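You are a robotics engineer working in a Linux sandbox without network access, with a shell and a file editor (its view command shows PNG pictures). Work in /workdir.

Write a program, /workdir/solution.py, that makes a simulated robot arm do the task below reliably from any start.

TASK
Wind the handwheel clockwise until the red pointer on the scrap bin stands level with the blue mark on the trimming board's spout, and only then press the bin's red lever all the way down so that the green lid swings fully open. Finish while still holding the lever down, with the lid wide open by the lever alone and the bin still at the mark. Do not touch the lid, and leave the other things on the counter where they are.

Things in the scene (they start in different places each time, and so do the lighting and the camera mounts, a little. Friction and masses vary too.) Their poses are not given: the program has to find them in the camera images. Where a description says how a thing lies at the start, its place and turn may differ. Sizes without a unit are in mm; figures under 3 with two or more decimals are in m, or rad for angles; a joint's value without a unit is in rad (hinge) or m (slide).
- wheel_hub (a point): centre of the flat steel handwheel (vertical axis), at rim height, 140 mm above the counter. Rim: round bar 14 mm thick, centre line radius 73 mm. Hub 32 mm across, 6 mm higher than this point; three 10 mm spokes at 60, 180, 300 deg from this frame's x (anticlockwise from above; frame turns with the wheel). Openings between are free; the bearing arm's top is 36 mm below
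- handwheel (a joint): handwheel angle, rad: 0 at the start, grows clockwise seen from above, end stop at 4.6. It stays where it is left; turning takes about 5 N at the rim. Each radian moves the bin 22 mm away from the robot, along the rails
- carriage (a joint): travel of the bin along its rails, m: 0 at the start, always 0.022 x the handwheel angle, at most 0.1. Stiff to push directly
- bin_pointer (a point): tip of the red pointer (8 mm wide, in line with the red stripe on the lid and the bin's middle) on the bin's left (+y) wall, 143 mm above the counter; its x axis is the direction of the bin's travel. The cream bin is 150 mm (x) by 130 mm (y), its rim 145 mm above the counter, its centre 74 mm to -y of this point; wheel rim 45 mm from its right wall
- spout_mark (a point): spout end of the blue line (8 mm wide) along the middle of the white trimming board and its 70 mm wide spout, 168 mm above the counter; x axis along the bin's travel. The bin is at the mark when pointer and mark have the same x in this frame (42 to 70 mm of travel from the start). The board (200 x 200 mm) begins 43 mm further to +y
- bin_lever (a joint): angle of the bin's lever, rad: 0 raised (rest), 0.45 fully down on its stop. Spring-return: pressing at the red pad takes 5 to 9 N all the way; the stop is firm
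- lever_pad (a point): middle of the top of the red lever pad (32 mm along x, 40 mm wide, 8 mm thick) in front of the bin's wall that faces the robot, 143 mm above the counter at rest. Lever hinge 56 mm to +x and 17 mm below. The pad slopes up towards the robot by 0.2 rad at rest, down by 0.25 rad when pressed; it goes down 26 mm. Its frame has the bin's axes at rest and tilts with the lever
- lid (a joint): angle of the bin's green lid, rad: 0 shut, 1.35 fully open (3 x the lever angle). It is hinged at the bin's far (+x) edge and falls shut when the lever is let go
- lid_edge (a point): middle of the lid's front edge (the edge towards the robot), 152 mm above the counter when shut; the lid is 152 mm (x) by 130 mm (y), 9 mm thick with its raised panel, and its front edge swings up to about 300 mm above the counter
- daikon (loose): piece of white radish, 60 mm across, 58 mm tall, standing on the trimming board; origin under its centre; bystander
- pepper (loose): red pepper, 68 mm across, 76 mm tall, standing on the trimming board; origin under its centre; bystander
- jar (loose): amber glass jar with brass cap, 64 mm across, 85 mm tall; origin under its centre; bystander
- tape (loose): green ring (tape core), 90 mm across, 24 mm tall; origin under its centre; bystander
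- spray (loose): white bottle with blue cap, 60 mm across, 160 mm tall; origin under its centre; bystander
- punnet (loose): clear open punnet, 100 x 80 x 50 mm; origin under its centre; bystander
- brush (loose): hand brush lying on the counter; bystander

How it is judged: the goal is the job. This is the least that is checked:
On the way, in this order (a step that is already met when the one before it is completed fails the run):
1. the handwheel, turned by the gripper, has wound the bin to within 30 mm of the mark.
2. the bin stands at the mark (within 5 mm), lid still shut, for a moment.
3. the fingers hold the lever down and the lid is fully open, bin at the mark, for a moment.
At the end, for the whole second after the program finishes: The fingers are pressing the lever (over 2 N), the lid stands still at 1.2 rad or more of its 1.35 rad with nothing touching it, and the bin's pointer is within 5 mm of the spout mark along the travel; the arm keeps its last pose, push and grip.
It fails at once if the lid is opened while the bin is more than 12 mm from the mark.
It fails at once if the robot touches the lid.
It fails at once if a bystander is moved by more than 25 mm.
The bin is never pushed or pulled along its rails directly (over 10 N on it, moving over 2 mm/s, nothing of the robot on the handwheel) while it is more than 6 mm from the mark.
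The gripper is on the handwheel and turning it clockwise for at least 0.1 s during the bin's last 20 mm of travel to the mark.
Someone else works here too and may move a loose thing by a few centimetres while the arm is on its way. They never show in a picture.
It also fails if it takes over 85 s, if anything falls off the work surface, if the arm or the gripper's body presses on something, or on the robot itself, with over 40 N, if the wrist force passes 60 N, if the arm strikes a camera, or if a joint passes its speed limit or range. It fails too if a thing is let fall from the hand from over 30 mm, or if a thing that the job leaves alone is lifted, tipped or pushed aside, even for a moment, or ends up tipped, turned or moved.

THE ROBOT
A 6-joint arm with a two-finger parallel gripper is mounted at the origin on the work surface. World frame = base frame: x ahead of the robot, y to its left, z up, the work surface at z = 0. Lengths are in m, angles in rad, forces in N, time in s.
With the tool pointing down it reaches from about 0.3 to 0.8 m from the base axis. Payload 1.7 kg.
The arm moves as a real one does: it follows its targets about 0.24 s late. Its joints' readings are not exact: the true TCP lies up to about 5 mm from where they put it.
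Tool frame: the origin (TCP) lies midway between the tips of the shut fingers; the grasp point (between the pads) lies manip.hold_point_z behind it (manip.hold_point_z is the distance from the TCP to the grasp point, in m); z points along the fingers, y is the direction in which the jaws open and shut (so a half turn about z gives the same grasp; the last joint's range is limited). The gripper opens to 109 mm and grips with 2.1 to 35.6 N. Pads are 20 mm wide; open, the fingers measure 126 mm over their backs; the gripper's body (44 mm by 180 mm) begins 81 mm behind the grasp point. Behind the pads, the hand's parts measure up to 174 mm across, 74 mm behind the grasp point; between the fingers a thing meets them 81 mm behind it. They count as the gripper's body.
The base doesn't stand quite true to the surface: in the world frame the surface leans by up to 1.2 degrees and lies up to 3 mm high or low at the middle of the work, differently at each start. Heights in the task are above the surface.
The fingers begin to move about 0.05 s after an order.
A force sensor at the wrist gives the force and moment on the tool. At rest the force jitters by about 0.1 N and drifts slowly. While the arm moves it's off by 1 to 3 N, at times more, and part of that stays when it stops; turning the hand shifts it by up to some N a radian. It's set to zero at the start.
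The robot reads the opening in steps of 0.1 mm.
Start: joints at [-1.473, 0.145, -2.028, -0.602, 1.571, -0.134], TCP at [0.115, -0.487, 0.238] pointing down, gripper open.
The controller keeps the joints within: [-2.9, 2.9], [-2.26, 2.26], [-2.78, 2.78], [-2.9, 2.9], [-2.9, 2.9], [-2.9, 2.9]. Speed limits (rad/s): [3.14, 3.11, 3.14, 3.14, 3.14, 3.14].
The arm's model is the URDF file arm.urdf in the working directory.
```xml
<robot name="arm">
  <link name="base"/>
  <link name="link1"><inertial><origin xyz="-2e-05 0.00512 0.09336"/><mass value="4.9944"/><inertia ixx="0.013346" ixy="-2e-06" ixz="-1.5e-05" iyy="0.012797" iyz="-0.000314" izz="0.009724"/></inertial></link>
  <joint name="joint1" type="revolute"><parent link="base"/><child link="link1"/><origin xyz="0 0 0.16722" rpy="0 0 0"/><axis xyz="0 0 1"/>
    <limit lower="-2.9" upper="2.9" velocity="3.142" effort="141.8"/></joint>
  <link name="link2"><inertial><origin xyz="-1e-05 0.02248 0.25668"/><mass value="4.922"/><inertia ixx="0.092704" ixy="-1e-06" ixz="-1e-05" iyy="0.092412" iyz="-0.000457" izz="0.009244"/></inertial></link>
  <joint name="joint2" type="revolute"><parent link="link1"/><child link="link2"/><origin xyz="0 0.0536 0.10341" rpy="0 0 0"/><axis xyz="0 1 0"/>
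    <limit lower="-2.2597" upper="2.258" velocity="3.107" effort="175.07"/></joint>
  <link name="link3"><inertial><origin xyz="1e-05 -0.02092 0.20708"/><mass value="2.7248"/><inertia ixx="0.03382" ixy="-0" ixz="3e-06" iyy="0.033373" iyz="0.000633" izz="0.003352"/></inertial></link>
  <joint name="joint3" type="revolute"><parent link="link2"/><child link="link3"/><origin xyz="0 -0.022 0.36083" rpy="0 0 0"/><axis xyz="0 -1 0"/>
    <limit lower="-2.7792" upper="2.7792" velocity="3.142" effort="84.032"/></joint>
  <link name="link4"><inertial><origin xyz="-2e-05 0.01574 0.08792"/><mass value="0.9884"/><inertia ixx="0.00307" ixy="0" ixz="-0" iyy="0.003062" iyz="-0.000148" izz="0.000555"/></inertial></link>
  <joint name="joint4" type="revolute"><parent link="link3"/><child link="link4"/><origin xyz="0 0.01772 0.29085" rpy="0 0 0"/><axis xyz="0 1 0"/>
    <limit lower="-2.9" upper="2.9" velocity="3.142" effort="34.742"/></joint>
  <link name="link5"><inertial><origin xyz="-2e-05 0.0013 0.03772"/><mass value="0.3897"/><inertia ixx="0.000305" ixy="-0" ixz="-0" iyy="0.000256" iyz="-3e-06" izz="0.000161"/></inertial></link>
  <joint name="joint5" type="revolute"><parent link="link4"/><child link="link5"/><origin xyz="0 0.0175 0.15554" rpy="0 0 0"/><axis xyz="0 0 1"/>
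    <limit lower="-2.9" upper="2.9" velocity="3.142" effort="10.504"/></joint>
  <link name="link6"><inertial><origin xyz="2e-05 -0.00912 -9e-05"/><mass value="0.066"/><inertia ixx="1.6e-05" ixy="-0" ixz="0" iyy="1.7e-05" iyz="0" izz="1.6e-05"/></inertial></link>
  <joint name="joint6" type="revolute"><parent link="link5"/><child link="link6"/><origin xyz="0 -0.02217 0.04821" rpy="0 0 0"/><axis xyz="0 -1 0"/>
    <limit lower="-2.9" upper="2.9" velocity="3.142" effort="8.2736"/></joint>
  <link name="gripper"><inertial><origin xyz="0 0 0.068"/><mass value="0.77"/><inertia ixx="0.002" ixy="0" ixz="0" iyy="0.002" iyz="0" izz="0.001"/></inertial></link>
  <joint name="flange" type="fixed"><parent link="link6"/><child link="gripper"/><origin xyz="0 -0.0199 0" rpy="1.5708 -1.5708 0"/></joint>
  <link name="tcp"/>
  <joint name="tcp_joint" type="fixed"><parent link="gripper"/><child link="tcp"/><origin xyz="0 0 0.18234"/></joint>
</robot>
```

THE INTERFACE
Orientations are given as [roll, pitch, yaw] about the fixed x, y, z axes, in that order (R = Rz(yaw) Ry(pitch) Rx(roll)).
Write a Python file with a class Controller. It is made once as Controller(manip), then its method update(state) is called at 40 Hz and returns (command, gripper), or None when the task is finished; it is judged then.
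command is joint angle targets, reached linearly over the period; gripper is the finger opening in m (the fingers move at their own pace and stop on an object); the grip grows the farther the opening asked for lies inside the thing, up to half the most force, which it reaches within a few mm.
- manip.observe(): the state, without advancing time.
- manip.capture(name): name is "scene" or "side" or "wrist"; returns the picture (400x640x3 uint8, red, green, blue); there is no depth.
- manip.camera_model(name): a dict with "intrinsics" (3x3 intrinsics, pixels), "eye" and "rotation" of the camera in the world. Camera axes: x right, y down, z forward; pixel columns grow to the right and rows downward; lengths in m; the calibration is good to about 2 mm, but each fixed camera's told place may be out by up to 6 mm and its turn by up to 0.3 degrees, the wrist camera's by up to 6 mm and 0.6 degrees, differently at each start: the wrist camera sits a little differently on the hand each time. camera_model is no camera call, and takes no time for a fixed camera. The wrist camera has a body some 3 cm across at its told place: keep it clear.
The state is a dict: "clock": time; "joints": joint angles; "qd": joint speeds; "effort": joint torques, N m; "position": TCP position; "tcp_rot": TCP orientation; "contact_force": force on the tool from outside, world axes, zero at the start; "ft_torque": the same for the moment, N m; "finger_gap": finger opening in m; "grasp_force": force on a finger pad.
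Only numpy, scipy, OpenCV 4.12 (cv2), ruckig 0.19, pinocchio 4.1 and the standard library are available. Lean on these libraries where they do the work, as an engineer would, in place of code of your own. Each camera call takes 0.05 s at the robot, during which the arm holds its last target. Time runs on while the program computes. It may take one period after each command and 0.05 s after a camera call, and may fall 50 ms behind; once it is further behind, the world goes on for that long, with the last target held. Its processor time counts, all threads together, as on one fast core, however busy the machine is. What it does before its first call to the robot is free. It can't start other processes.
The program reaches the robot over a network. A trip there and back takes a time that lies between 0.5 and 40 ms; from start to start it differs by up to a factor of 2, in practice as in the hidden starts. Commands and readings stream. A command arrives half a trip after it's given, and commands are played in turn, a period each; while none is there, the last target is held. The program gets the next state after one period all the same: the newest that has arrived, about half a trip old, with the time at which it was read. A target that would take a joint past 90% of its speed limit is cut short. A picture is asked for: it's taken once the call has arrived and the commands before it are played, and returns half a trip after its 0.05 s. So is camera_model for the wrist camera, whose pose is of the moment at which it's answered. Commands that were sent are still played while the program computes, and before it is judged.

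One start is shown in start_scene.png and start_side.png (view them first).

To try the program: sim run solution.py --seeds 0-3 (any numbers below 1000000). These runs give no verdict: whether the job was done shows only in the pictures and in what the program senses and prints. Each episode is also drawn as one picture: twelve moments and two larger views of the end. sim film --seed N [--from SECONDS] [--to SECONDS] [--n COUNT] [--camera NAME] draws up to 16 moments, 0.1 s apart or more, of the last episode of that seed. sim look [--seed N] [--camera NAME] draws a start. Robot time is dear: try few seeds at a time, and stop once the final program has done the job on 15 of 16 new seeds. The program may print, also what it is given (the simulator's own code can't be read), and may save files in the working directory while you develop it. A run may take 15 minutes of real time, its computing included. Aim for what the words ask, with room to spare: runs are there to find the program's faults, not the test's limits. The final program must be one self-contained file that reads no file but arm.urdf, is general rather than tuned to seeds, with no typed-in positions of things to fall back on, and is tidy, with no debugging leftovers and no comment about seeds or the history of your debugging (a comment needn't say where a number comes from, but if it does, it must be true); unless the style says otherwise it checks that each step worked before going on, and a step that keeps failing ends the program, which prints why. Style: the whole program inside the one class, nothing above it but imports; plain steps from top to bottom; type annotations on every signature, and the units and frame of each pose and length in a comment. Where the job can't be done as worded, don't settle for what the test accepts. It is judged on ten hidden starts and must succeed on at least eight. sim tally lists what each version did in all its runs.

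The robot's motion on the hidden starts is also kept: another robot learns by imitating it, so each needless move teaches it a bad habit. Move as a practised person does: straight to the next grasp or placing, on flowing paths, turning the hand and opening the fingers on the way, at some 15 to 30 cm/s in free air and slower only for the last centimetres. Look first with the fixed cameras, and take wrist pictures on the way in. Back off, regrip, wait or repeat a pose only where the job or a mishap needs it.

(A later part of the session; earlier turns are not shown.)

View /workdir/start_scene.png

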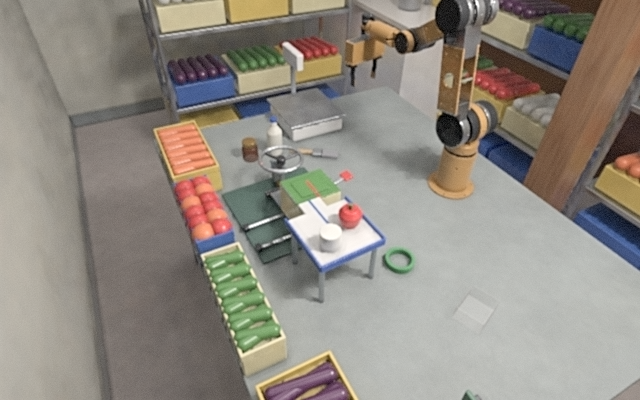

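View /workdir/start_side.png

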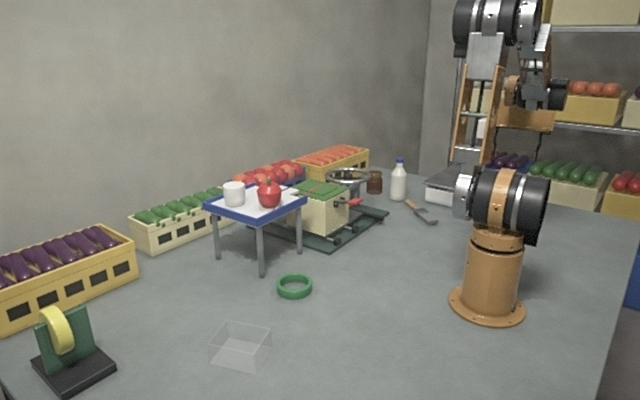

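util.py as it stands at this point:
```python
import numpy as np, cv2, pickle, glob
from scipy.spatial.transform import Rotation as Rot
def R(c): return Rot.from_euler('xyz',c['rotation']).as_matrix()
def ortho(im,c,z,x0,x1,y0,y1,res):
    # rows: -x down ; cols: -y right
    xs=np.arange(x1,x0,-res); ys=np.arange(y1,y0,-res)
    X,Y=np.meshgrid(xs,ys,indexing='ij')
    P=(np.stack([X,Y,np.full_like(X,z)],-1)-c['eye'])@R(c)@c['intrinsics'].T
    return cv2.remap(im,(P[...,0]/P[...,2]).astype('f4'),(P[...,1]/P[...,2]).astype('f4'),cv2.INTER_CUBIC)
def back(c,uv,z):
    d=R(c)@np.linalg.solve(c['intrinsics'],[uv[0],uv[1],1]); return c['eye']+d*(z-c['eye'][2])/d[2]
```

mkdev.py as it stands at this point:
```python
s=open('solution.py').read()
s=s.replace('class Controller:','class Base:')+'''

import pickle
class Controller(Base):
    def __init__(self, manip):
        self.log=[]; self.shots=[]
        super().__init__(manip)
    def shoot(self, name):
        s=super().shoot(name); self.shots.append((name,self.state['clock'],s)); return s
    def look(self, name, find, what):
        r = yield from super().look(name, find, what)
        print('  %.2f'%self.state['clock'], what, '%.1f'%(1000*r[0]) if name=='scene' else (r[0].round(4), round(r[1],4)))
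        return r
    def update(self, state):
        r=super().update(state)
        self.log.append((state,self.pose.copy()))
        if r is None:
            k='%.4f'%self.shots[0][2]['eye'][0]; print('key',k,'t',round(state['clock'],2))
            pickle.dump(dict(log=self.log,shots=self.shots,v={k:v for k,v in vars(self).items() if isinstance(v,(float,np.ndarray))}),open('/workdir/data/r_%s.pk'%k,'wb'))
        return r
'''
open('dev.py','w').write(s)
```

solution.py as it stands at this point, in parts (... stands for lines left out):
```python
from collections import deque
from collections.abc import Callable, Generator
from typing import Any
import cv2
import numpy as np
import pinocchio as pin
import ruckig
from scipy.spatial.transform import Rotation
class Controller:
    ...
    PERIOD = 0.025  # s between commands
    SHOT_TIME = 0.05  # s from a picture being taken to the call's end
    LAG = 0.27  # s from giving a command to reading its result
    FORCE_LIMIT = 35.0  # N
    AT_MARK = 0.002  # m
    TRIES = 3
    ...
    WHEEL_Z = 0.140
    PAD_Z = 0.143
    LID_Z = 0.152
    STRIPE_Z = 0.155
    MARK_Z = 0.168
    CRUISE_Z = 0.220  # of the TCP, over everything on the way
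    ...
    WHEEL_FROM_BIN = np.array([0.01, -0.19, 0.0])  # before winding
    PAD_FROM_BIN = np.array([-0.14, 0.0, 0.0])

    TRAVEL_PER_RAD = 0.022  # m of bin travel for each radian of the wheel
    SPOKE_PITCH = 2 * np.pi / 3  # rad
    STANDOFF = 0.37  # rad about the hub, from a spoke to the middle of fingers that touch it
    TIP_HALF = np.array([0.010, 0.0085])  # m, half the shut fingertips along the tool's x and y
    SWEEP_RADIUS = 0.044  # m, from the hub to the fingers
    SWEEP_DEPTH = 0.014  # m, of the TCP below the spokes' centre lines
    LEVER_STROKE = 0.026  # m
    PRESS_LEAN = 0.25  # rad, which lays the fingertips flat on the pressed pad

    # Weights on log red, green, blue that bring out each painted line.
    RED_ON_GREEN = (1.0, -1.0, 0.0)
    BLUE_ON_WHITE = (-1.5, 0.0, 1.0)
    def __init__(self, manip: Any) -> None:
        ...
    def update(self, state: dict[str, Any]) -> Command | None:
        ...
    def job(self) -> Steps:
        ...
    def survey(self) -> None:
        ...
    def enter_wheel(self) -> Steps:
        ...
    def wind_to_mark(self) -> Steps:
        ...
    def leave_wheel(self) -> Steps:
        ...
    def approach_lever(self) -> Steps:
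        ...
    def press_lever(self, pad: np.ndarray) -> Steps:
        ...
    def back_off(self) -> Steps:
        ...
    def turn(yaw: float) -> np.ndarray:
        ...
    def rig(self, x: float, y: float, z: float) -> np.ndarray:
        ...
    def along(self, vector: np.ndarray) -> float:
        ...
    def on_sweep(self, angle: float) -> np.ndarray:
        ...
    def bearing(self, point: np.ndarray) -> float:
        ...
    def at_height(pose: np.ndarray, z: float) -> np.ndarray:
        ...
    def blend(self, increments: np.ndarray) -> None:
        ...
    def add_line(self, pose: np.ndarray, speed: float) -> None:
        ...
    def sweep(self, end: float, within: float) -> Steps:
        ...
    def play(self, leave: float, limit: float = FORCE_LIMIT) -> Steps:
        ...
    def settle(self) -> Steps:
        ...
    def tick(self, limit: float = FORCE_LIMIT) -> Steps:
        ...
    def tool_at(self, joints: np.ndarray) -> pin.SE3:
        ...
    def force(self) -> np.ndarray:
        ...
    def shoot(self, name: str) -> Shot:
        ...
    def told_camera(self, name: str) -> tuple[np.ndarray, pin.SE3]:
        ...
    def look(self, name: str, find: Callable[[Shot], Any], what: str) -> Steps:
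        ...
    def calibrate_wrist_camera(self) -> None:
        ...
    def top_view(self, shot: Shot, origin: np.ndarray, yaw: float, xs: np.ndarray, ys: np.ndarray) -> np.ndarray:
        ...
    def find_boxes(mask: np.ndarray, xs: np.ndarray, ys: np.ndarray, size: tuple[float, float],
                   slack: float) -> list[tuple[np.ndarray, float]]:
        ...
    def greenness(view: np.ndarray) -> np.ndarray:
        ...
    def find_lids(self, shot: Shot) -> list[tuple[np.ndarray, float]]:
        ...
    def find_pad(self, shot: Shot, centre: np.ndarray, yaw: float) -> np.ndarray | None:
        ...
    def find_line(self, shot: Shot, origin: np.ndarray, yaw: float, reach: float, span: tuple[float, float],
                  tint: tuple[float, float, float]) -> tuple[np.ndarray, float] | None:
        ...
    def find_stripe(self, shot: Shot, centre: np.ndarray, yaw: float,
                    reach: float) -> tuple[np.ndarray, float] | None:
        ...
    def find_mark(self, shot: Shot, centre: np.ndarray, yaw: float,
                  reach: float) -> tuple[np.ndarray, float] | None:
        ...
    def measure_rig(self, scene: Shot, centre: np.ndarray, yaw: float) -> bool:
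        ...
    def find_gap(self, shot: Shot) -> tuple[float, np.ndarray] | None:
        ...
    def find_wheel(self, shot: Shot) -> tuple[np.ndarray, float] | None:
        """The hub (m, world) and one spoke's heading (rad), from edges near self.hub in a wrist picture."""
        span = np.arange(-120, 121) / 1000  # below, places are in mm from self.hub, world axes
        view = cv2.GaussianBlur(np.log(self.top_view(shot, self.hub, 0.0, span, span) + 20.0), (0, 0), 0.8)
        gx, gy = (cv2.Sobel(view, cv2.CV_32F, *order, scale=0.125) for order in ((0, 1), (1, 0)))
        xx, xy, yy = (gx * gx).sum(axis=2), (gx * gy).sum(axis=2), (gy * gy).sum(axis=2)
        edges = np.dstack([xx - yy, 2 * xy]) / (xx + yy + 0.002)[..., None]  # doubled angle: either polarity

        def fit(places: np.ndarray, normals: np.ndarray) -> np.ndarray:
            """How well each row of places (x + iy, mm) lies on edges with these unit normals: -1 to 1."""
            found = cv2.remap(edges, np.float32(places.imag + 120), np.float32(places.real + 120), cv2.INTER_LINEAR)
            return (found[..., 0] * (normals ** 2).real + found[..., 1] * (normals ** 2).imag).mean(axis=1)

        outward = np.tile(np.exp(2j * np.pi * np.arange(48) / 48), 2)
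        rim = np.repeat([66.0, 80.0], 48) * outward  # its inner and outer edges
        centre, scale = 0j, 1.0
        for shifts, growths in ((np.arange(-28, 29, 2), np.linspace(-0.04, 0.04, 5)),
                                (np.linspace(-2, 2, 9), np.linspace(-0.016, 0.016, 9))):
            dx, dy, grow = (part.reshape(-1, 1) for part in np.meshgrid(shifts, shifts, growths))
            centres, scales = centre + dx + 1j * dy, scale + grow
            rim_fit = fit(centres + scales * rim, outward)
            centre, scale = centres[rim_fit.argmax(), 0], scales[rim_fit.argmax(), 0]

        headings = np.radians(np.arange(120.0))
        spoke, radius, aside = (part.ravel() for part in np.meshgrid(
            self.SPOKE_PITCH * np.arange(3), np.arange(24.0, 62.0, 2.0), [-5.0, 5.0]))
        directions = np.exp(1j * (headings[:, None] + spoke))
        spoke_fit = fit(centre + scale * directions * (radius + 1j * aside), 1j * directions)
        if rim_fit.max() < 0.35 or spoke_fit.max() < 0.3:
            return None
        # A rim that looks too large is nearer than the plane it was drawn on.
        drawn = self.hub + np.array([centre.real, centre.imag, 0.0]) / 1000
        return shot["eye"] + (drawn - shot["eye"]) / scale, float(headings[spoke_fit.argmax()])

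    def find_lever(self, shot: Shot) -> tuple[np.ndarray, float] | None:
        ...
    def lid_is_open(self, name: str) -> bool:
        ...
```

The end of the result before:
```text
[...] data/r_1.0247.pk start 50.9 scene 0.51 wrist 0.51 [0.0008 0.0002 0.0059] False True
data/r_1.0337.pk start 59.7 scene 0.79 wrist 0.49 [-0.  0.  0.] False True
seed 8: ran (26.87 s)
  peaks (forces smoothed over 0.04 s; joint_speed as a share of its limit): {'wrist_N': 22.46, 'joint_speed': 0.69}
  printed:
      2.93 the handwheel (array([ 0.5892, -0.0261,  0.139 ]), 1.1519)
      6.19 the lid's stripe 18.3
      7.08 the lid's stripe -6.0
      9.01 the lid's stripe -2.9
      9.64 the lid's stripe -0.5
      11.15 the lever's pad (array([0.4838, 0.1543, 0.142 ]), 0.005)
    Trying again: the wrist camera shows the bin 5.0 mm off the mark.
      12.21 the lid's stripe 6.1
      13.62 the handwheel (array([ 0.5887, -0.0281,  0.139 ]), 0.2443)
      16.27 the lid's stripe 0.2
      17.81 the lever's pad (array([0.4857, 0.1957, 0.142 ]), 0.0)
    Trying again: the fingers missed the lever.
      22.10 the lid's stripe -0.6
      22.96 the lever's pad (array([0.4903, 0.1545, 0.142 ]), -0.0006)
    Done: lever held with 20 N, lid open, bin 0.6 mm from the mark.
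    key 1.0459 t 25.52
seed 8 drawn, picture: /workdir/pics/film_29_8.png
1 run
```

```bash
cd /workdir; cat > t7.py <<'E'
from util import *
import solution,time
np.set_printoptions(precision=1,suppress=True,linewidth=200)
C=solution.Controller; c=C.__new__(C); rng=np.random.default_rng(0)
for f in sorted(glob.glob('data/r_*')):
    d=pickle.load(open(f,'rb')); vars(c).update(d['v']); h=c.hub.copy()
    w=[s for n,t,s in d['shots'] if n=='wrist'][0]; r=[];t=time.process_time()
    for i in range(25):
        c.hub=np.r_[h[:2]+rng.uniform(-.02,.02,2),.14]; x=c.find_wheel(w); r.append((x[0]-h)*1000)
    r=np.array(r); print(f,r.min(0),np.median(r,0),r.max(0),round((time.process_time()-t)/25,3))
E
python3 t7.py
```

View /workdir/pics/film_29_8.png

```text
data/r_0.9908.pk [-0.4 -0.2  0. ] [-0.1  0.1  0. ] [0.1 0.5 1. ] 0.037
data/r_1.0043.pk [-0.1 -0.3 -2.9] [ 0.2  0.  -0.9] [0.5 0.2 0. ] 0.036
data/r_1.0062.pk [-0.5 -0.8 -1.9] [ 0.4 -0.2 -1. ] [0.9 0.3 0. ] 0.035
data/r_1.0125.pk [-0.4 -1.1 -1. ] [-0.1 -0.8 -1. ] [ 0.3 -0.5  0. ] 0.033
data/r_1.0216.pk [-0.5 -0.6 -6. ] [-0.1 -0.1  0. ] [1.5 0.3 0. ] 0.034
data/r_1.0219.pk [ 0.  -0.4  0. ] [ 0.3 -0.   0.9] [0.6 0.2 0.9] 0.038
data/r_1.0247.pk [-0.1 -2.3  0. ] [ 0.4 -0.   0. ] [1.2 0.4 5.9] 0.036
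data/r_1.0337.pk [-0.3 -0.3  0. ] [ 0. -0.  0.] [0.4 0.3 0. ] 0.033
data/r_1.0459.pk [-0.1  1.4  0. ] [0.3 1.8 0. ] [0.6 2.6 1. ] 0.037
```

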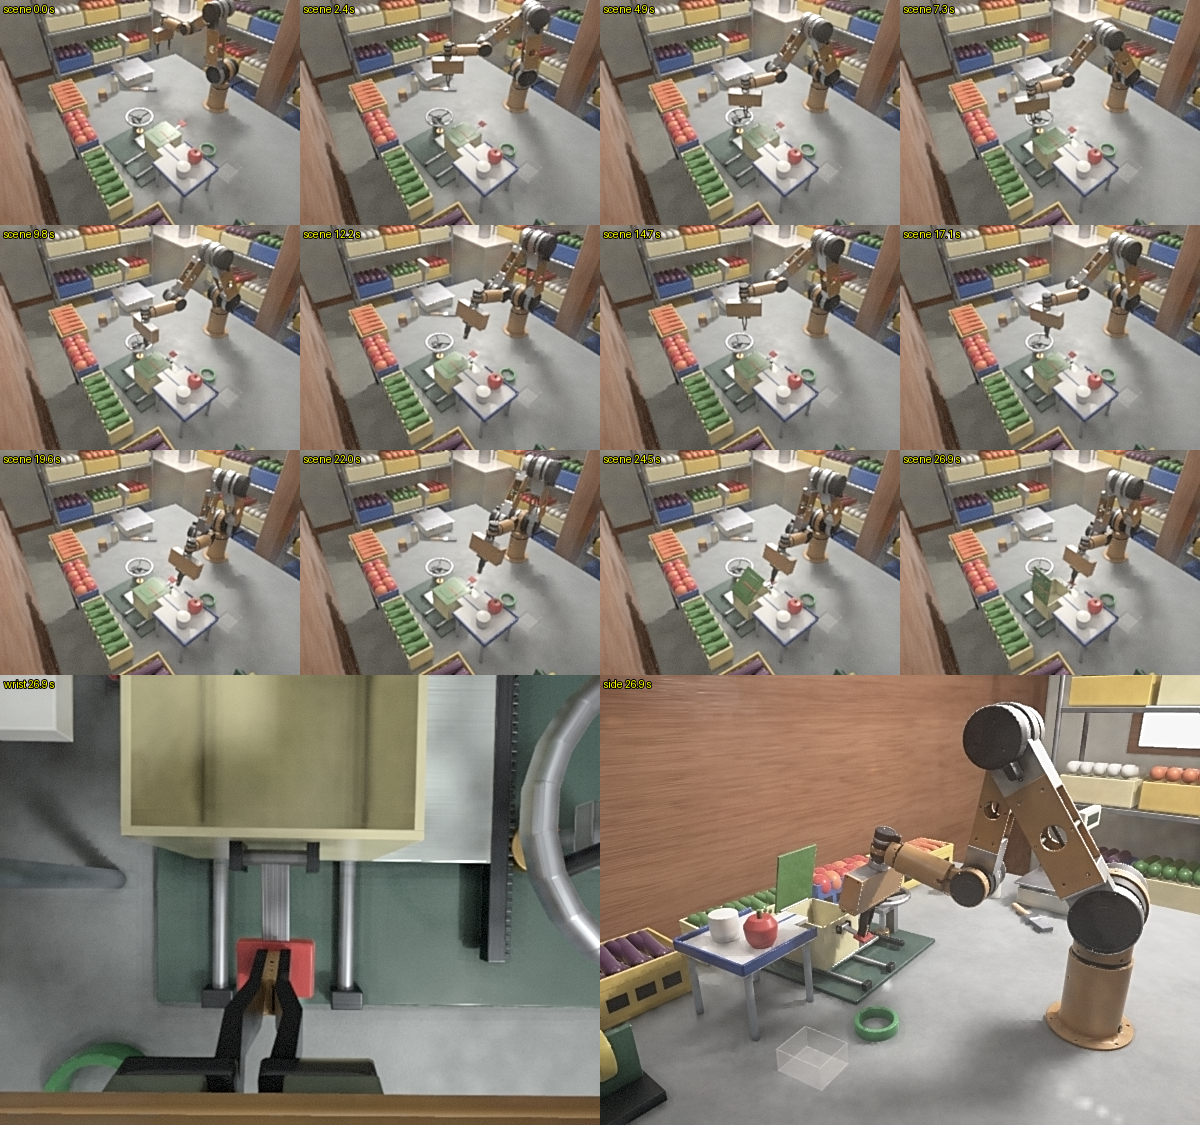

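```bash
cd /workdir; python3 - <<'E'
s=open('solution.py').read()
def rep(a,b):
    global s
    assert s.count(a)==1,a
    s=s.replace(a,b)
rep("np.linspace(-0.016, 0.016, 9)","np.linspace(-0.03, 0.03, 13)")
rep("np.linspace(-0.04, 0.04, 5)","np.linspace(-0.02, 0.02, 3)")
rep("        # A rim that looks too large is nearer than the plane it was drawn on.\n","        # A rim that looks too large is nearer than expected; its size and the known height count equally.\n")
rep('(drawn - shot["eye"]) / scale,','(drawn - shot["eye"]) * 2 / (1 + scale),')
rep("SWEEP_DEPTH = 0.014","SWEEP_DEPTH = 0.015")
open('solution.py','w').write(s)
E
python3 t7.py; cat solution.py; awk 'length>120' solution.py
```

```text
data/r_0.9908.pk [-0.2 -0.5 -1.3] [ 0.1 -0.1 -0.7] [ 0.4  0.2 -0.7] 0.038
data/r_1.0043.pk [ 0.1 -0.6 -3.2] [ 0.4 -0.3 -2. ] [ 0.8  0.  -2. ] 0.033
data/r_1.0062.pk [-0.1 -1.  -2.6] [ 0.6 -0.6 -2.6] [ 1.2 -0.3 -2. ] 0.03
data/r_1.0125.pk [-0.5 -1.1 -0.6] [-0.2 -0.8  0. ] [ 0.3 -0.5  0. ] 0.037
data/r_1.0216.pk [-0.6 -0.7 -1.3] [-0.2 -0.3 -0.7] [ 0.  -0.1 -0.7] 0.032
data/r_1.0219.pk [ 0.5 -0.9 -2.4] [ 0.7 -0.6 -2.4] [ 1.  -0.3 -1.8] 0.034
data/r_1.0247.pk [-0.5 -2.2  1.1] [0.2 0.1 1.7] [1.2 0.6 4.8] 0.032
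data/r_1.0337.pk [ 0.1 -1.  -3.7] [ 0.5 -0.7 -3.1] [ 0.9 -0.4 -3.1] 0.029
data/r_1.0459.pk [-0.2  1.5  0.4] [0.2 1.9 0.4] [0.5 2.6 1. ] 0.022
from collections import deque
from collections.abc import Callable, Generator
from typing import Any

import cv2
import numpy as np
import pinocchio as pin
import ruckig
from scipy.spatial.transform import Rotation


class Controller:
    """Winds the scrap bin to the spout's mark, then holds its lever down.

    The shut fingers dip into an opening of the handwheel and sweep a spoke round, while the
    scene camera compares the lid's red stripe with the board's blue line. They then press the
    lever, the hand leaning back so that it and its camera stay clear of the rising lid.

    Units: m, rad, N, s. Points and angles are in the world frame unless a comment says otherwise.
    Rig axes: x along the bin's travel, y to its left, z up; they are the world's, turned by self.yaw.
    A pose is [x, y, z, yaw, lean]: the TCP, the heading of the hand's camera side, and how far
    the top of the hand leans back from that heading.
    A shot is a picture with its camera: "image", "intrinsics", "eye" (m, world), "axes" (camera
    to world), and "tcp" (m, world), where the hand was when it was taken.
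    """

    Command = tuple[np.ndarray, float]  # joint targets (rad), finger opening (m)
    Shot = dict[str, np.ndarray]
    Steps = Generator[Command, None, Any]

    PERIOD = 0.025  # s between commands
    SHOT_TIME = 0.05  # s from a picture being taken to the call's end
    LAG = 0.27  # s from giving a command to reading its result
    FORCE_LIMIT = 35.0  # N
    AT_MARK = 0.002  # m
    TRIES = 3

    # Heights above the counter, m.
    WHEEL_Z = 0.140
    PAD_Z = 0.143
    LID_Z = 0.152
    STRIPE_Z = 0.155
    MARK_Z = 0.168
    CRUISE_Z = 0.220  # of the TCP, over everything on the way

    # Where to start looking for the bin's neighbours: from the lid's centre, m, rig axes.
    WHEEL_FROM_BIN = np.array([0.01, -0.19, 0.0])  # before winding
    PAD_FROM_BIN = np.array([-0.14, 0.0, 0.0])

    TRAVEL_PER_RAD = 0.022  # m of bin travel for each radian of the wheel
    SPOKE_PITCH = 2 * np.pi / 3  # rad
    STANDOFF = 0.37  # rad about the hub, from a spoke to the middle of fingers that touch it
    TIP_HALF = np.array([0.010, 0.0085])  # m, half the shut fingertips along the tool's x and y
    SWEEP_RADIUS = 0.044  # m, from the hub to the fingers
    SWEEP_DEPTH = 0.015  # m, of the TCP below the spokes' centre lines
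    LEVER_STROKE = 0.026  # m
    PRESS_LEAN = 0.25  # rad, which lays the fingertips flat on the pressed pad

    # Weights on log red, green, blue that bring out each painted line.
    RED_ON_GREEN = (1.0, -1.0, 0.0)
    BLUE_ON_WHITE = (-1.5, 0.0, 1.0)

    def __init__(self, manip: Any) -> None:
        self.manip = manip
        self.model = pin.buildModelFromUrdf("arm.urdf")
        self.data = self.model.createData()
        self.tcp_frame = self.model.getFrameId("tcp")
        self.state = manip.observe()

        self.joints = np.array(self.state["joints"])  # rad, last commanded
        self.pose = np.r_[self.state["position"], self.state["tcp_rot"][2], 0.0]  # last commanded
        self.plan = np.zeros((0, 5))  # pose increments still to be played, one each period
        self.trail = deque(maxlen=20)  # recent commands: clock (s) and TCP (m, world)
        self.readings = deque(maxlen=12)  # recent wrist forces: N, world
        self.tare = np.zeros(3)  # N, world: the reading in free air

        self.wrist_intrinsics, camera = self.told_camera("wrist")
        self.wrist_mount = self.tool_at(self.joints).actInv(camera)  # m, tool frame

        # Found in the pictures.
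        self.yaw = 0.0  # rad, world: the direction of the bin's travel
        self.mark = np.zeros(3)  # m, world: a point on the blue line, as the scene camera sees it
        self.goal = np.zeros(3)  # m, world, z = 0: the lid's centre when the bin is at the mark
        self.hub = np.zeros(3)  # m, world
        self.gap = 0.0  # m of travel still to go

        self.angle = 0.0  # rad, world: the fingers' commanded bearing from the hub
        self.rate = 0.0  # rad/s, of that bearing
        self.slack = 0.0  # rad that the fingers can go clockwise before they meet a spoke
        self.steps = self.job()

    def update(self, state: dict[str, Any]) -> Command | None:
        self.state = state
        self.readings.append(state["contact_force"])
        try:
            return next(self.steps, None)
        except RuntimeError as why:
            print(f"Stopped: {why}.")
            return None

    # ------------------------------------------------------------------ the job

    def job(self) -> Steps:
        """The whole job; a step that goes wrong is tried again from above."""
        self.survey()
        self.calibrate_wrist_camera()
        for attempt in range(1, self.TRIES + 1):
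            try:
                if abs(self.gap) > self.AT_MARK:
                    yield from self.enter_wheel()
                    yield from self.wind_to_mark()
                    yield from self.leave_wheel()
                pad = yield from self.approach_lever()
                yield from self.press_lever(pad)
                break
            except RuntimeError as why:
                if attempt == self.TRIES:
                    raise
                print(f"Trying again: {why}.")
                yield from self.back_off()
        if not (self.lid_is_open("side") or self.lid_is_open("scene")):
            raise RuntimeError("the lever is held on its stop, but no camera shows the lid open")
        print(f"Done: lever held with {self.force()[2]:.0f} N, lid open, "
              f"bin {1000 * abs(self.gap):.1f} mm from the mark.")

    def survey(self) -> None:
        """Finds the bin, the rails' direction and the mark with the fixed cameras."""
        for _ in range(self.TRIES):
            scene = self.shoot("scene")
            if any(self.measure_rig(scene, *lid) for lid in self.find_lids(scene)):
                return
            # Glare can bleach the lid for one camera; the other then shows where to look.
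            if any(self.measure_rig(scene, *lid) for lid in self.find_lids(self.shoot("side"))):
                return
        raise RuntimeError("the fixed cameras do not show the bin and the mark")

    def enter_wheel(self) -> Steps:
        """Dips the shut fingers into the wheel, just behind a spoke on the robot's side."""
        self.slack = 0.16  # some 7 mm
        behind = self.STANDOFF + self.slack  # rad
        self.add_line(self.at_height(self.on_sweep(self.yaw + np.pi + behind), self.CRUISE_Z), 0.28)
        yield from self.play(leave=0.1)
        self.hub, spoke = yield from self.look("wrist", self.find_wheel, "the handwheel")

        lowest = self.yaw + np.pi / 2  # rad; this choice of spoke keeps the last joint within its range
        self.angle, self.rate = lowest + (spoke - lowest) % self.SPOKE_PITCH + behind, 0.0
        entry = self.on_sweep(self.angle)
        self.add_line(self.at_height(entry, self.CRUISE_Z), 0.2)
        yield from self.play(leave=0.5)
        self.add_line(self.at_height(entry, self.hub[2] + 0.02), 0.18)
        yield from self.play(leave=0.35)
        self.tare = np.median(self.readings, axis=0)
        self.add_line(entry, 0.07)
        yield from self.play(leave=0.2, limit=12.0)

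    def wind_to_mark(self) -> Steps:
        """Sweeps the spoke round until the scene camera shows the stripe level with the mark."""
        free_play = self.SPOKE_PITCH - 2 * self.STANDOFF  # rad, from one spoke to the next
        start = self.angle
        for _ in range(self.TRIES):
            slack_after = 0.0 if self.gap > 0 else free_play  # going back, the fingers push the other spoke
            end = start - self.slack + slack_after - self.gap / self.TRAVEL_PER_RAD
            self.slack = slack_after
            if self.gap > 0.02:  # a picture taken while slowing down sets the exact end
                yield from self.sweep(end, within=0.55)
                gap, tcp = yield from self.look("scene", self.find_gap, "the lid's stripe")
                end = self.bearing(tcp) - gap / self.TRAVEL_PER_RAD
            yield from self.sweep(end, within=0.025)
            self.gap, tcp = yield from self.look("scene", self.find_gap, "the lid's stripe")
            if abs(self.gap) <= self.AT_MARK:
                return
            start = self.bearing(tcp)
        raise RuntimeError("the wheel does not bring the bin to the mark")

    def leave_wheel(self) -> Steps:
        """Eases off the spoke and lifts the fingers out of the wheel."""
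        clear = self.on_sweep(self.bearing(self.state["position"]) + (-0.08 if self.slack else 0.08))
        self.add_line(clear, 0.06)
        self.add_line(self.at_height(clear, self.CRUISE_Z), 0.2)
        yield from self.play(leave=0.55)

    def approach_lever(self) -> Steps:
        """Goes over the lever and checks the mark from there. Returns the pad's middle (m, world)."""
        short = self.rig(-0.005, -0.035, self.CRUISE_Z)  # m, world: from here the fingers do not hide the pad
        self.add_line(np.r_[self.goal + self.rig(*self.PAD_FROM_BIN) + short, self.yaw, self.PRESS_LEAN], 0.25)
        yield from self.play(leave=0.1)
        pad, gap = yield from self.look("wrist", self.find_lever, "the lever's pad")
        # The close view overrules the far one: the scene camera's mark is shifted to agree with it.
        self.mark, self.gap = self.mark + self.rig(gap - self.gap, 0.0, 0.0), gap
        if abs(gap) > self.AT_MARK + 0.001:
            raise RuntimeError(f"the wrist camera shows the bin {1000 * abs(gap):.1f} mm off the mark")
        return pad

    def press_lever(self, pad: np.ndarray) -> Steps:
        """Presses the pad (m, world) down until the force shows the lever firmly on its stop."""
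        top = np.r_[pad, self.yaw, self.PRESS_LEAN]
        down = np.r_[self.rig(-0.12, 0.0, -1.0), 0.0, 0.0]  # pose change for each m down: along the pad's arc
        self.add_line(self.at_height(top - 0.02 * down, self.CRUISE_Z), 0.2)
        yield from self.play(leave=0.6)
        self.add_line(top - 0.02 * down, 0.18)
        yield from self.play(leave=0.35)
        self.tare = np.median(self.readings, axis=0)

        # Come down on the pad; the height at which it is felt tells where the stop will be.
        self.add_line(top + 0.018 * down, 0.05)
        deadline = self.state["clock"] + 2.0
        while self.force()[2] < 3.0:
            if self.state["clock"] > deadline:
                raise RuntimeError("the fingers missed the lever")
            yield from self.tick()
        touched = self.state["position"][2]  # m, world
        if abs(touched - pad[2]) > 0.02:
            raise RuntimeError("the fingers met something other than the lever")
        depth = self.LEVER_STROKE + 0.004  # m; the arm gives a little under the lever's spring
        self.add_line(top + (pad[2] - touched + depth) * down, 0.05)
        yield from self.play(leave=0.1)

        # Creep the last millimetres, until the force rises clear of the spring's.
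        firm = max(np.median(self.readings, axis=0)[2] - self.tare[2] + 3.0, 10.0)  # N
        while self.force()[2] < firm:
            if touched - self.pose[2] > depth + 0.015:
                raise RuntimeError("the fingers slipped off the lever")
            self.blend(0.006 * self.PERIOD * down[None])
            yield from self.tick()
        yield from self.settle()
        if self.force()[2] < firm - 2.0 or touched - self.state["position"][2] < self.LEVER_STROKE - 0.005:
            raise RuntimeError("the lever is not held on its stop")

    def back_off(self) -> Steps:
        """After a mishap, rises clear of everything and measures the bin's gap afresh."""
        self.add_line(np.r_[self.state["position"][:2], self.CRUISE_Z, self.pose[3:]], 0.15)
        yield from self.play(leave=0.0, limit=np.inf)
        yield from self.settle()
        self.tare = np.median(self.readings, axis=0)
        self.gap, _ = yield from self.look("scene", self.find_gap, "the lid's stripe")

    # ------------------------------------------------------------------ geometry

    @staticmethod
    def turn(yaw: float) -> np.ndarray:
        """Rotation by yaw (rad) about the vertical."""
        return pin.rpy.rpyToMatrix(0.0, 0.0, yaw)

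    def rig(self, x: float, y: float, z: float) -> np.ndarray:
        """A vector in rig axes (m), given in world axes."""
        return self.turn(self.yaw) @ [x, y, z]

    def along(self, vector: np.ndarray) -> float:
        """The part of a world vector (m) that lies along the bin's travel."""
        return float(vector @ self.rig(1.0, 0.0, 0.0))

    def on_sweep(self, angle: float) -> np.ndarray:
        """The pose inside the wheel at an angle (rad, anticlockwise) about the hub.

        The hand turns with the wheel, toed in so that its outer corner bears on the spoke.
        """
        tcp = self.hub + self.turn(angle) @ [self.SWEEP_RADIUS, 0.0, -self.SWEEP_DEPTH]
        return np.r_[tcp, angle - self.STANDOFF - np.pi / 2 - 0.1, 0.0]

    def bearing(self, point: np.ndarray) -> float:
        """The angle (rad) of a point (m, world) about the hub, within half a turn of self.angle."""
        x, y, _ = self.turn(self.angle).T @ (point - self.hub)
        return self.angle + float(np.arctan2(y, x))

    @staticmethod
    def at_height(pose: np.ndarray, z: float) -> np.ndarray:
        """The same pose at another height z (m, world)."""
        return np.r_[pose[:2], z, pose[3:]]

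    # ------------------------------------------------------------------ motion

    def blend(self, increments: np.ndarray) -> None:
        """Lays pose increments, one each period, over what is left of the plan: this rounds the corner."""
        self.plan = np.pad(self.plan, ((0, max(0, len(increments) - len(self.plan))), (0, 0)))
        self.plan[:len(increments)] += increments

    def add_line(self, pose: np.ndarray, speed: float) -> None:
        """Plans a straight move from the plan's end to a pose, at up to speed (m/s)."""
        change = pose - self.pose - self.plan.sum(axis=0)
        length = max(np.linalg.norm(change[:3]), 0.14 * np.linalg.norm(change[3:]), 1e-4)  # m; 0.14 for each rad
        request, timing = ruckig.InputParameter(1), ruckig.Trajectory(1)
        request.target_position = [length]
        request.max_velocity, request.max_acceleration, request.max_jerk = [speed], [0.6], [4.0]
< truncated lines 293-344 >
...l, self.data, joints)
        return self.data.oMf[self.tcp_frame].copy()

    def force(self) -> np.ndarray:
        """The force on the hand (N, world), less the tare and lone spikes."""
        return np.median(list(self.readings)[-3:], axis=0) - self.tare

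    # ------------------------------------------------------------------ pictures

    def shoot(self, name: str) -> Shot:
        """Takes a picture, with the hand's place interpolated to the moment of taking."""
        before = self.manip.observe()
        image = self.manip.capture(name)
        after = self.manip.observe()
        part = max(0.0, 1.0 - self.SHOT_TIME / max(after["clock"] - before["clock"], self.SHOT_TIME))
        tool = self.tool_at(before["joints"] + part * (after["joints"] - before["joints"]))
        if name == "wrist":
            intrinsics, camera = self.wrist_intrinsics, tool * self.wrist_mount
        else:
            intrinsics, camera = self.told_camera(name)
        return {"image": image, "intrinsics": intrinsics, "eye": camera.translation.copy(),
                "axes": camera.rotation.copy(), "tcp": tool.translation.copy()}

    def told_camera(self, name: str) -> tuple[np.ndarray, pin.SE3]:
        """A camera's intrinsics (pixels) and its told frame in the world (m)."""
        told = self.manip.camera_model(name)
        axes = Rotation.from_euler("xyz", told["rotation"]).as_matrix()
        return np.array(told["intrinsics"]), pin.SE3(axes, np.array(told["eye"]))

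    def look(self, name: str, find: Callable[[Shot], Any], what: str) -> Steps:
        """Returns what find sees in a picture; if it sees nothing, comes to rest and looks again."""
        for _ in range(self.TRIES):
            found = find(self.shoot(name))
            if found is not None:
                return found
            yield from self.settle()
        raise RuntimeError(f"the {name} camera does not show {what}")

    def calibrate_wrist_camera(self) -> None:
        """Corrects the wrist camera's told place on the hand from where it sees the open fingertips."""
        grey = self.manip.capture("wrist").max(axis=2).astype(np.float32)
        eye, axes = self.wrist_mount.translation, self.wrist_mount.rotation
        rows, sides = [], []
        for side in (-1.0, 1.0):
            # The black flank of a finger, from its outer corner at the tip: m, tool frame.
            corner = np.array([self.TIP_HALF[0], side * (self.state["finger_gap"] / 2 + self.TIP_HALF[1]), 0.0])
            flank = corner + np.array([[0, 0, 0], [0, -0.0055, 0], [0, -0.0055, -0.02], [0, 0, -0.02]]) * [1, side, 1]
            rays = (flank - eye) @ axes @ self.wrist_intrinsics.T
            outline = rays[:, :2] / rays[:, 2:]  # pixels
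            drawn = np.full((136, 136), 255, np.uint8)  # 17 pixels square, drawn 8 times enlarged
            cv2.fillConvexPoly(drawn, np.round(8 * (outline - outline[0]) + 67.5).astype(np.int32), 0)
            pattern = cv2.resize(drawn, (17, 17), interpolation=cv2.INTER_AREA).astype(np.float32)
            u, v = np.round(outline[0]).astype(int)
            match = cv2.matchTemplate(grey[v - 28:v + 29, u - 28:u + 29], pattern, cv2.TM_CCOEFF_NORMED)
            _, best, _, place = cv2.minMaxLoc(cv2.resize(match, None, fx=5, fy=5, interpolation=cv2.INTER_CUBIC))
            if best < 0.75:
                return  # the told place is coarser, but good enough
            pixel = np.array([u, v]) + (np.array(place) - 2) / 5 - 20
            ray = axes @ np.linalg.solve(self.wrist_intrinsics, np.r_[pixel, 1.0])
            rows.append(pin.skew(ray))
            sides.append(np.cross(ray, corner))
        seen = np.linalg.lstsq(np.vstack(rows), np.concatenate(sides), rcond=None)[0]
        if np.linalg.norm(seen - eye) < 0.012:
            self.wrist_mount = pin.SE3(axes, seen)

    def top_view(self, shot: Shot, origin: np.ndarray, yaw: float, xs: np.ndarray, ys: np.ndarray) -> np.ndarray:
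        """The picture resampled on the level plane through origin (m, world).

        Rows are xs and columns ys (m), along axes turned by yaw (rad) from the world's.
        What lies outside the picture is black.
        """
        to_pixels = shot["intrinsics"] @ shot["axes"].T
        plane = np.c_[self.turn(yaw)[:, :2], origin - shot["eye"]]
        grid = np.array([[0.0, xs[1] - xs[0], xs[0]], [ys[1] - ys[0], 0.0, ys[0]], [0.0, 0.0, 1.0]])
        view = cv2.warpPerspective(shot["image"], to_pixels @ plane @ grid, (len(ys), len(xs)),
                                   flags=cv2.INTER_LINEAR | cv2.WARP_INVERSE_MAP)
        return view.astype(np.float32)

    @staticmethod
    def find_boxes(mask: np.ndarray, xs: np.ndarray, ys: np.ndarray, size: tuple[float, float],
                   slack: float) -> list[tuple[np.ndarray, float]]:
        """Centre (m) and turn (rad), in a top view's axes, of each patch within slack (m) of size (m)."""
        mask = cv2.morphologyEx(mask.astype(np.uint8), cv2.MORPH_OPEN, np.ones((7, 7), np.uint8))
        boxes = []
        for outline in cv2.findContours(mask, cv2.RETR_EXTERNAL, cv2.CHAIN_APPROX_SIMPLE)[0]:
            corners = np.c_[xs[outline[:, 0, 1]], ys[outline[:, 0, 0]]].astype(np.float32)
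            centre, sides, degrees = cv2.minAreaRect(corners)
            if np.abs(np.sort(sides) - np.sort(size)).max() < slack:
                boxes.append((np.r_[centre, 0.0], np.radians((degrees + 45.0) % 90.0 - 45.0)))
        return boxes

    @staticmethod
    def greenness(view: np.ndarray) -> np.ndarray:
        """How strongly each place in a view has the lid's yellowish green: 0 to 1."""
        red, green, blue = cv2.split(cv2.GaussianBlur(view, (0, 0), 1.5))
        return (green - np.maximum(red, blue)) / (green + 1.0) * (red > blue)

    def find_lids(self, shot: Shot) -> list[tuple[np.ndarray, float]]:
        """Rough centre (m, world, z = 0) and yaw (rad) of each lid-sized green patch within reach."""
        xs, ys = np.arange(0.25, 0.85, 0.002), np.arange(-0.5, 0.5, 0.002)
        green = self.greenness(self.top_view(shot, np.array([0.0, 0.0, self.LID_Z]), 0.0, xs, ys))
        return [lid for level in (0.14, 0.08, 0.05) for lid in self.find_boxes(green > level, xs, ys, (0.152, 0.13), 0.03)]

    def find_pad(self, shot: Shot, centre: np.ndarray, yaw: float) -> np.ndarray | None:
        """The pad's middle (m, world) in front of a lid's expected centre (m, world; z: the counter's)."""
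        expected = centre + self.turn(yaw) @ self.PAD_FROM_BIN + [0.0, 0.0, self.PAD_Z]
        span = np.arange(-0.08, 0.08, 0.001)
        red, green, blue = cv2.split(cv2.GaussianBlur(self.top_view(shot, expected, yaw, span, span), (0, 0), 0.8))
        redness = (red - np.maximum(green, blue)) / (red + 10.0)
        for level in np.array([0.6, 0.4, 0.25]) * max(redness.max(), 0.12):
            for place, _ in self.find_boxes(redness > level, span, span, (0.034, 0.042), 0.011):
                return expected + self.turn(yaw) @ place
        return None

    def find_line(self, shot: Shot, origin: np.ndarray, yaw: float, reach: float, span: tuple[float, float],
                  tint: tuple[float, float, float]) -> tuple[np.ndarray, float] | None:
        """A painted line that runs across the rails: a point on it (m, world) and the rails' yaw (rad).

        It is sought level with origin (m, world), within reach (m) of it along yaw, over span (m) across.
        """
        xs, ys = np.arange(-reach - 0.01, reach + 0.01, 0.001), np.arange(*span, 0.002)
        view = self.top_view(shot, origin, yaw, xs, ys)
        in_picture = view.any(axis=2).all(axis=0)
        paint = np.log(cv2.GaussianBlur(view, (0, 0), 1.0) + 5.0) @ np.float32(tint)
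        ridge = cv2.morphologyEx(paint, cv2.MORPH_TOPHAT, np.ones((21, 1), np.uint8))
        ridge[np.abs(xs) > reach] = 0.0  # in the margin, a broad patch that is cut off looks like a line
        peak = ridge.max(axis=0)
        weight = np.clip(ridge - 0.4 * peak, 0.0, None) * (np.abs(xs[:, None] - xs[ridge.argmax(axis=0)]) < 0.009)
        clear = peak > max(0.04, 0.5 * np.percentile(peak, 80))
        points = np.c_[xs @ weight / (weight.sum(axis=0) + 1e-9), ys][in_picture & clear]
        if len(points) < 12:
            return None
        dx, dy, x0, y0 = cv2.fitLine(np.float32(1000 * points), cv2.DIST_L1, 0, 0.01, 0.01).ravel()  # mm
        points = points[np.abs((1000 * points - [x0, y0]) @ [dy, -dx]) < 1.5]
        if len(points) < 12:
            return None
        slope = np.polyfit(points[:, 1], points[:, 0], 1)[0]
        return origin + self.turn(yaw) @ np.r_[points.mean(axis=0), 0.0], yaw - float(np.arctan(slope))

    def find_stripe(self, shot: Shot, centre: np.ndarray, yaw: float,
                    reach: float) -> tuple[np.ndarray, float] | None:
        """The red stripe within reach (m) of a lid's expected centre (m, world; z: the counter's)."""
        return self.find_line(shot, centre + [0.0, 0.0, self.STRIPE_Z], yaw, reach, (-0.02, 0.038), self.RED_ON_GREEN)

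    def find_mark(self, shot: Shot, centre: np.ndarray, yaw: float,
                  reach: float) -> tuple[np.ndarray, float] | None:
        """The blue line within reach (m) of level with a lid's centre (m, world; z: the counter's)."""
        return self.find_line(shot, centre + [0.0, 0.0, self.MARK_Z], yaw, reach, (0.085, 0.18), self.BLUE_ON_WHITE)

    def measure_rig(self, scene: Shot, centre: np.ndarray, yaw: float) -> bool:
        """Measures the rig from a lid's rough centre (m, world, z = 0) and yaw (rad); False if it is not there."""
        for _ in range(2):  # the second pass starts from what the first found
            pad = self.find_pad(scene, centre, yaw)
            if pad is None:
                return False
            centre = (pad - self.turn(yaw) @ self.PAD_FROM_BIN) * [1.0, 1.0, 0.0]
            stripe = self.find_stripe(scene, centre, yaw, 0.025)
            if stripe is None:
                return False
            ahead = stripe[0] + self.turn(stripe[1]) @ [0.056, -0.01, -self.STRIPE_Z]  # mid-range of the travel
            mark = self.find_mark(scene, ahead, stripe[1], 0.035)
            if mark is None or abs(mark[1] - stripe[1]) > 0.15:
                return False
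            yaw = mark[1]
        self.mark, self.yaw = mark
        self.gap = self.along(self.mark - stripe[0])
        self.goal = centre + self.rig(self.along(self.mark - centre), 0.0, 0.0)
        self.hub = self.goal + self.rig(*self.WHEEL_FROM_BIN) + self.rig(-self.gap, 0.0, self.WHEEL_Z)
        return 0.03 < self.gap < 0.085

    def find_gap(self, shot: Shot) -> tuple[float, np.ndarray] | None:
        """The travel still to go (m) in a scene picture, and the TCP (m, world) at that moment."""
        stripe = self.find_stripe(shot, self.goal + self.rig(-0.025, 0.0, 0.0), self.yaw, 0.06)
        return None if stripe is None else (self.along(self.mark - stripe[0]), shot["tcp"])

    def find_wheel(self, shot: Shot) -> tuple[np.ndarray, float] | None:
        """The hub (m, world) and one spoke's heading (rad), from edges near self.hub in a wrist picture."""
        span = np.arange(-120, 121) / 1000  # below, places are in mm from self.hub, world axes
        view = cv2.GaussianBlur(np.log(self.top_view(shot, self.hub, 0.0, span, span) + 20.0), (0, 0), 0.8)
        gx, gy = (cv2.Sobel(view, cv2.CV_32F, *order, scale=0.125) for order in ((0, 1), (1, 0)))
        xx, xy, yy = (gx * gx).sum(axis=2), (gx * gy).sum(axis=2), (gy * gy).sum(axis=2)
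        edges = np.dstack([xx - yy, 2 * xy]) / (xx + yy + 0.002)[..., None]  # doubled angle: either polarity

        def fit(places: np.ndarray, normals: np.ndarray) -> np.ndarray:
            """How well each row of places (x + iy, mm) lies on edges with these unit normals: -1 to 1."""
            found = cv2.remap(edges, np.float32(places.imag + 120), np.float32(places.real + 120), cv2.INTER_LINEAR)
            return (found[..., 0] * (normals ** 2).real + found[..., 1] * (normals ** 2).imag).mean(axis=1)

        outward = np.tile(np.exp(2j * np.pi * np.arange(48) / 48), 2)
        rim = np.repeat([66.0, 80.0], 48) * outward  # its inner and outer edges
        centre, scale = 0j, 1.0
        for shifts, growths in ((np.arange(-28, 29, 2), np.linspace(-0.02, 0.02, 3)),
                                (np.linspace(-2, 2, 9), np.linspace(-0.03, 0.03, 13))):
            dx, dy, grow = (part.reshape(-1, 1) for part in np.meshgrid(shifts, shifts, growths))
            centres, scales = centre + dx + 1j * dy, scale + grow
            rim_fit = fit(centres + scales * rim, outward)
            centre, scale = centres[rim_fit.argmax(), 0], scales[rim_fit.argmax(), 0]

        headings = np.radians(np.arange(120.0))
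        spoke, radius, aside = (part.ravel() for part in np.meshgrid(
            self.SPOKE_PITCH * np.arange(3), np.arange(24.0, 62.0, 2.0), [-5.0, 5.0]))
        directions = np.exp(1j * (headings[:, None] + spoke))
        spoke_fit = fit(centre + scale * directions * (radius + 1j * aside), 1j * directions)
        if rim_fit.max() < 0.35 or spoke_fit.max() < 0.3:
            return None
        # A rim that looks too large is nearer than expected; its size and the known height count equally.
        drawn = self.hub + np.array([centre.real, centre.imag, 0.0]) / 1000
        return shot["eye"] + (drawn - shot["eye"]) * 2 / (1 + scale), float(headings[spoke_fit.argmax()])

    def find_lever(self, shot: Shot) -> tuple[np.ndarray, float] | None:
        """The middle of the lever's pad (m, world) and the travel still to go (m), in a wrist picture."""
        counter = [0.0, 0.0, self.hub[2] - self.WHEEL_Z]  # m, world: its height as seen at the wheel
        pad = self.find_pad(shot, self.goal + counter, self.yaw)
        if pad is None:
            return None
        centre = pad - self.rig(*self.PAD_FROM_BIN) - [0.0, 0.0, self.PAD_Z]
        stripe, mark = self.find_stripe(shot, centre, self.yaw, 0.025), self.find_mark(shot, centre, self.yaw, 0.025)
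        if stripe is None or mark is None:
            return pad, self.gap  # out of sight from here: the scene camera's reading stands
        rails = self.turn((stripe[1] + mark[1]) / 2)[:, 0]  # as this picture shows them
        return pad, float((mark[0] - stripe[0]) @ rails)

    def lid_is_open(self, name: str) -> bool:
        """Whether a fixed camera shows green where the upper part of the wide open lid stands."""
        place = self.goal + self.rig(0.052, 0.0, 0.265)
        view = self.top_view(self.shoot(name), place, self.yaw, np.linspace(-0.004, 0.004, 5), np.linspace(-0.04, 0.04, 41))
        return bool(np.mean(self.greenness(view) > 0.14) > 0.3)
        return [lid for level in (0.14, 0.08, 0.05) for lid in self.find_boxes(green > level, xs, ys, (0.152, 0.13), 0.03)]
        view = self.top_view(self.shoot(name), place, self.yaw, np.linspace(-0.004, 0.004, 5), np.linspace(-0.04, 0.04, 41))
```

```bash
cd /workdir; python3 - <<'E'
s=open('solution.py').read()
def rep(a,b):
    global s
    assert s.count(a)==1,a
    s=s.replace(a,b)
a=s.index("        while self.force()[2] < firm:");b=s.index("    def back_off")
s=s[:a]+'''        for _ in range(self.TRIES):
            while self.force()[2] < firm:
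                if touched - self.pose[2] > depth + 0.015:
                    raise RuntimeError("the fingers slipped off the lever")
                self.blend(0.006 * self.PERIOD * down[None])
                yield from self.tick()
            yield from self.settle()
            firm += 2.5  # only on the stop does the force go on rising while the arm catches up
            if self.force()[2] > firm and touched - self.state["position"][2] > self.LEVER_STROKE - 0.005:
                return
        raise RuntimeError("the lever does not reach its stop")

'''+s[b:]
a=s.index("                break\n");b=s.index("    def survey")
s=s[:a]+'''                if not (self.lid_is_open("side") or self.lid_is_open("scene")):
                    raise RuntimeError("the lever is held down, but no camera shows the lid open")
                print(f"Done: lever held with {self.force()[2]:.0f} N, lid open, "
                      f"bin {1000 * abs(self.gap):.1f} mm from the mark.")
                return
            except RuntimeError as why:
                if attempt == self.TRIES:
                    raise
                print(f"Trying again: {why}.")
                yield from self.back_off()

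'''+s[b:]
rep("while self.force()[2] < 3.0:","while self.force()[2] < 3.5:")
rep("""        return [lid for level in (0.14, 0.08, 0.05) for lid in self.find_boxes(green > level, xs, ys, (0.152, 0.13), 0.03)]""",
"""        return [lid for level in (0.14, 0.08, 0.05)
                for lid in self.find_boxes(green > level, xs, ys, (0.152, 0.130), 0.03)]""")
rep("""        place = self.goal + self.rig(0.052, 0.0, 0.265)
        view = self.top_view(self.shoot(name), place, self.yaw, np.linspace(-0.004, 0.004, 5), np.linspace(-0.04, 0.04, 41))
""","""        place = self.goal + self.rig(0.052, 0.0, 0.265)  # m, world
        xs, ys = np.linspace(-0.004, 0.004, 5), np.linspace(-0.04, 0.04, 41)  # m, rig axes
        view = self.top_view(self.shoot(name), place, self.yaw, xs, ys)
""")
rep("""        xs, ys = np.arange(0.25, 0.85, 0.002), np.arange(-0.5, 0.5, 0.002)
""","""        xs, ys = np.arange(0.25, 0.85, 0.002), np.arange(-0.5, 0.5, 0.002)  # m, world
""")
rep("span = np.arange(-0.08, 0.08, 0.001)\n","span = np.arange(-0.08, 0.08, 0.001)  # m, rig axes\n")
rep("self.slack = 0.16  # some 7 mm","self.slack = 0.16  # rad, some 7 mm")
rep("entry = self.on_sweep(self.angle)\n","entry = self.on_sweep(self.angle)  # pose\n")
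rep("top = np.r_[pad, self.yaw, self.PRESS_LEAN]\n","top = np.r_[pad, self.yaw, self.PRESS_LEAN]  # pose on the raised pad\n")
rep("[0.056, -0.01, -self.STRIPE_Z]  # mid-range of the travel","[0.056, -0.01, -self.STRIPE_Z]  # m, world: lid after a middling travel")
s=s.replace("  # m, world: lid after a middling travel","").replace("            ahead = stripe[0]","            # The lid's centre (m, world, z = 0) after a travel in the middle of its range.\n            ahead = stripe[0]")
rep("self.CRUISE_Z)  # m, world: from here the fingers do not hide the pad","self.CRUISE_Z)  # m, world axes: here the fingers do not hide the pad")
open('solution.py','w').write(s)
E
awk 'length>120' solution.py; python3 mkdev.py; sim run dev.py --seeds 50,60 | grep -v drawn
```

```text
seed 50: ran (11.83 s)
  peaks (forces smoothed over 0.04 s; joint_speed as a share of its limit): {'wrist_N': 21.07, 'joint_speed': 0.5}
  printed:
      2.97 the handwheel (array([ 0.6526, -0.0831,  0.1381]), 1.2392)
      5.70 the lid's stripe 10.6
      6.24 the lid's stripe 0.2
      7.86 the lever's pad (array([0.5176, 0.0861, 0.1411]), 0.0004)
    Done: lever held with 19 N, lid open, bin 0.4 mm from the mark.
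    key 1.0215 t 10.47
seed 60: ran (12.12 s)
  peaks (forces smoothed over 0.04 s; joint_speed as a share of its limit): {'wrist_N': 22.37, 'joint_speed': 0.51}
  printed:
      2.58 the handwheel (array([ 0.6177, -0.1861,  0.14  ]), 1.2566)
      5.75 the lid's stripe 11.6
      6.48 the lid's stripe 1.8
      8.22 the lever's pad (array([ 0.4931, -0.0162,  0.143 ]), 0.0027)
    Done: lever held with 20 N, lid open, bin 2.7 mm from the mark.
    key 1.0005 t 10.76
2 run
```

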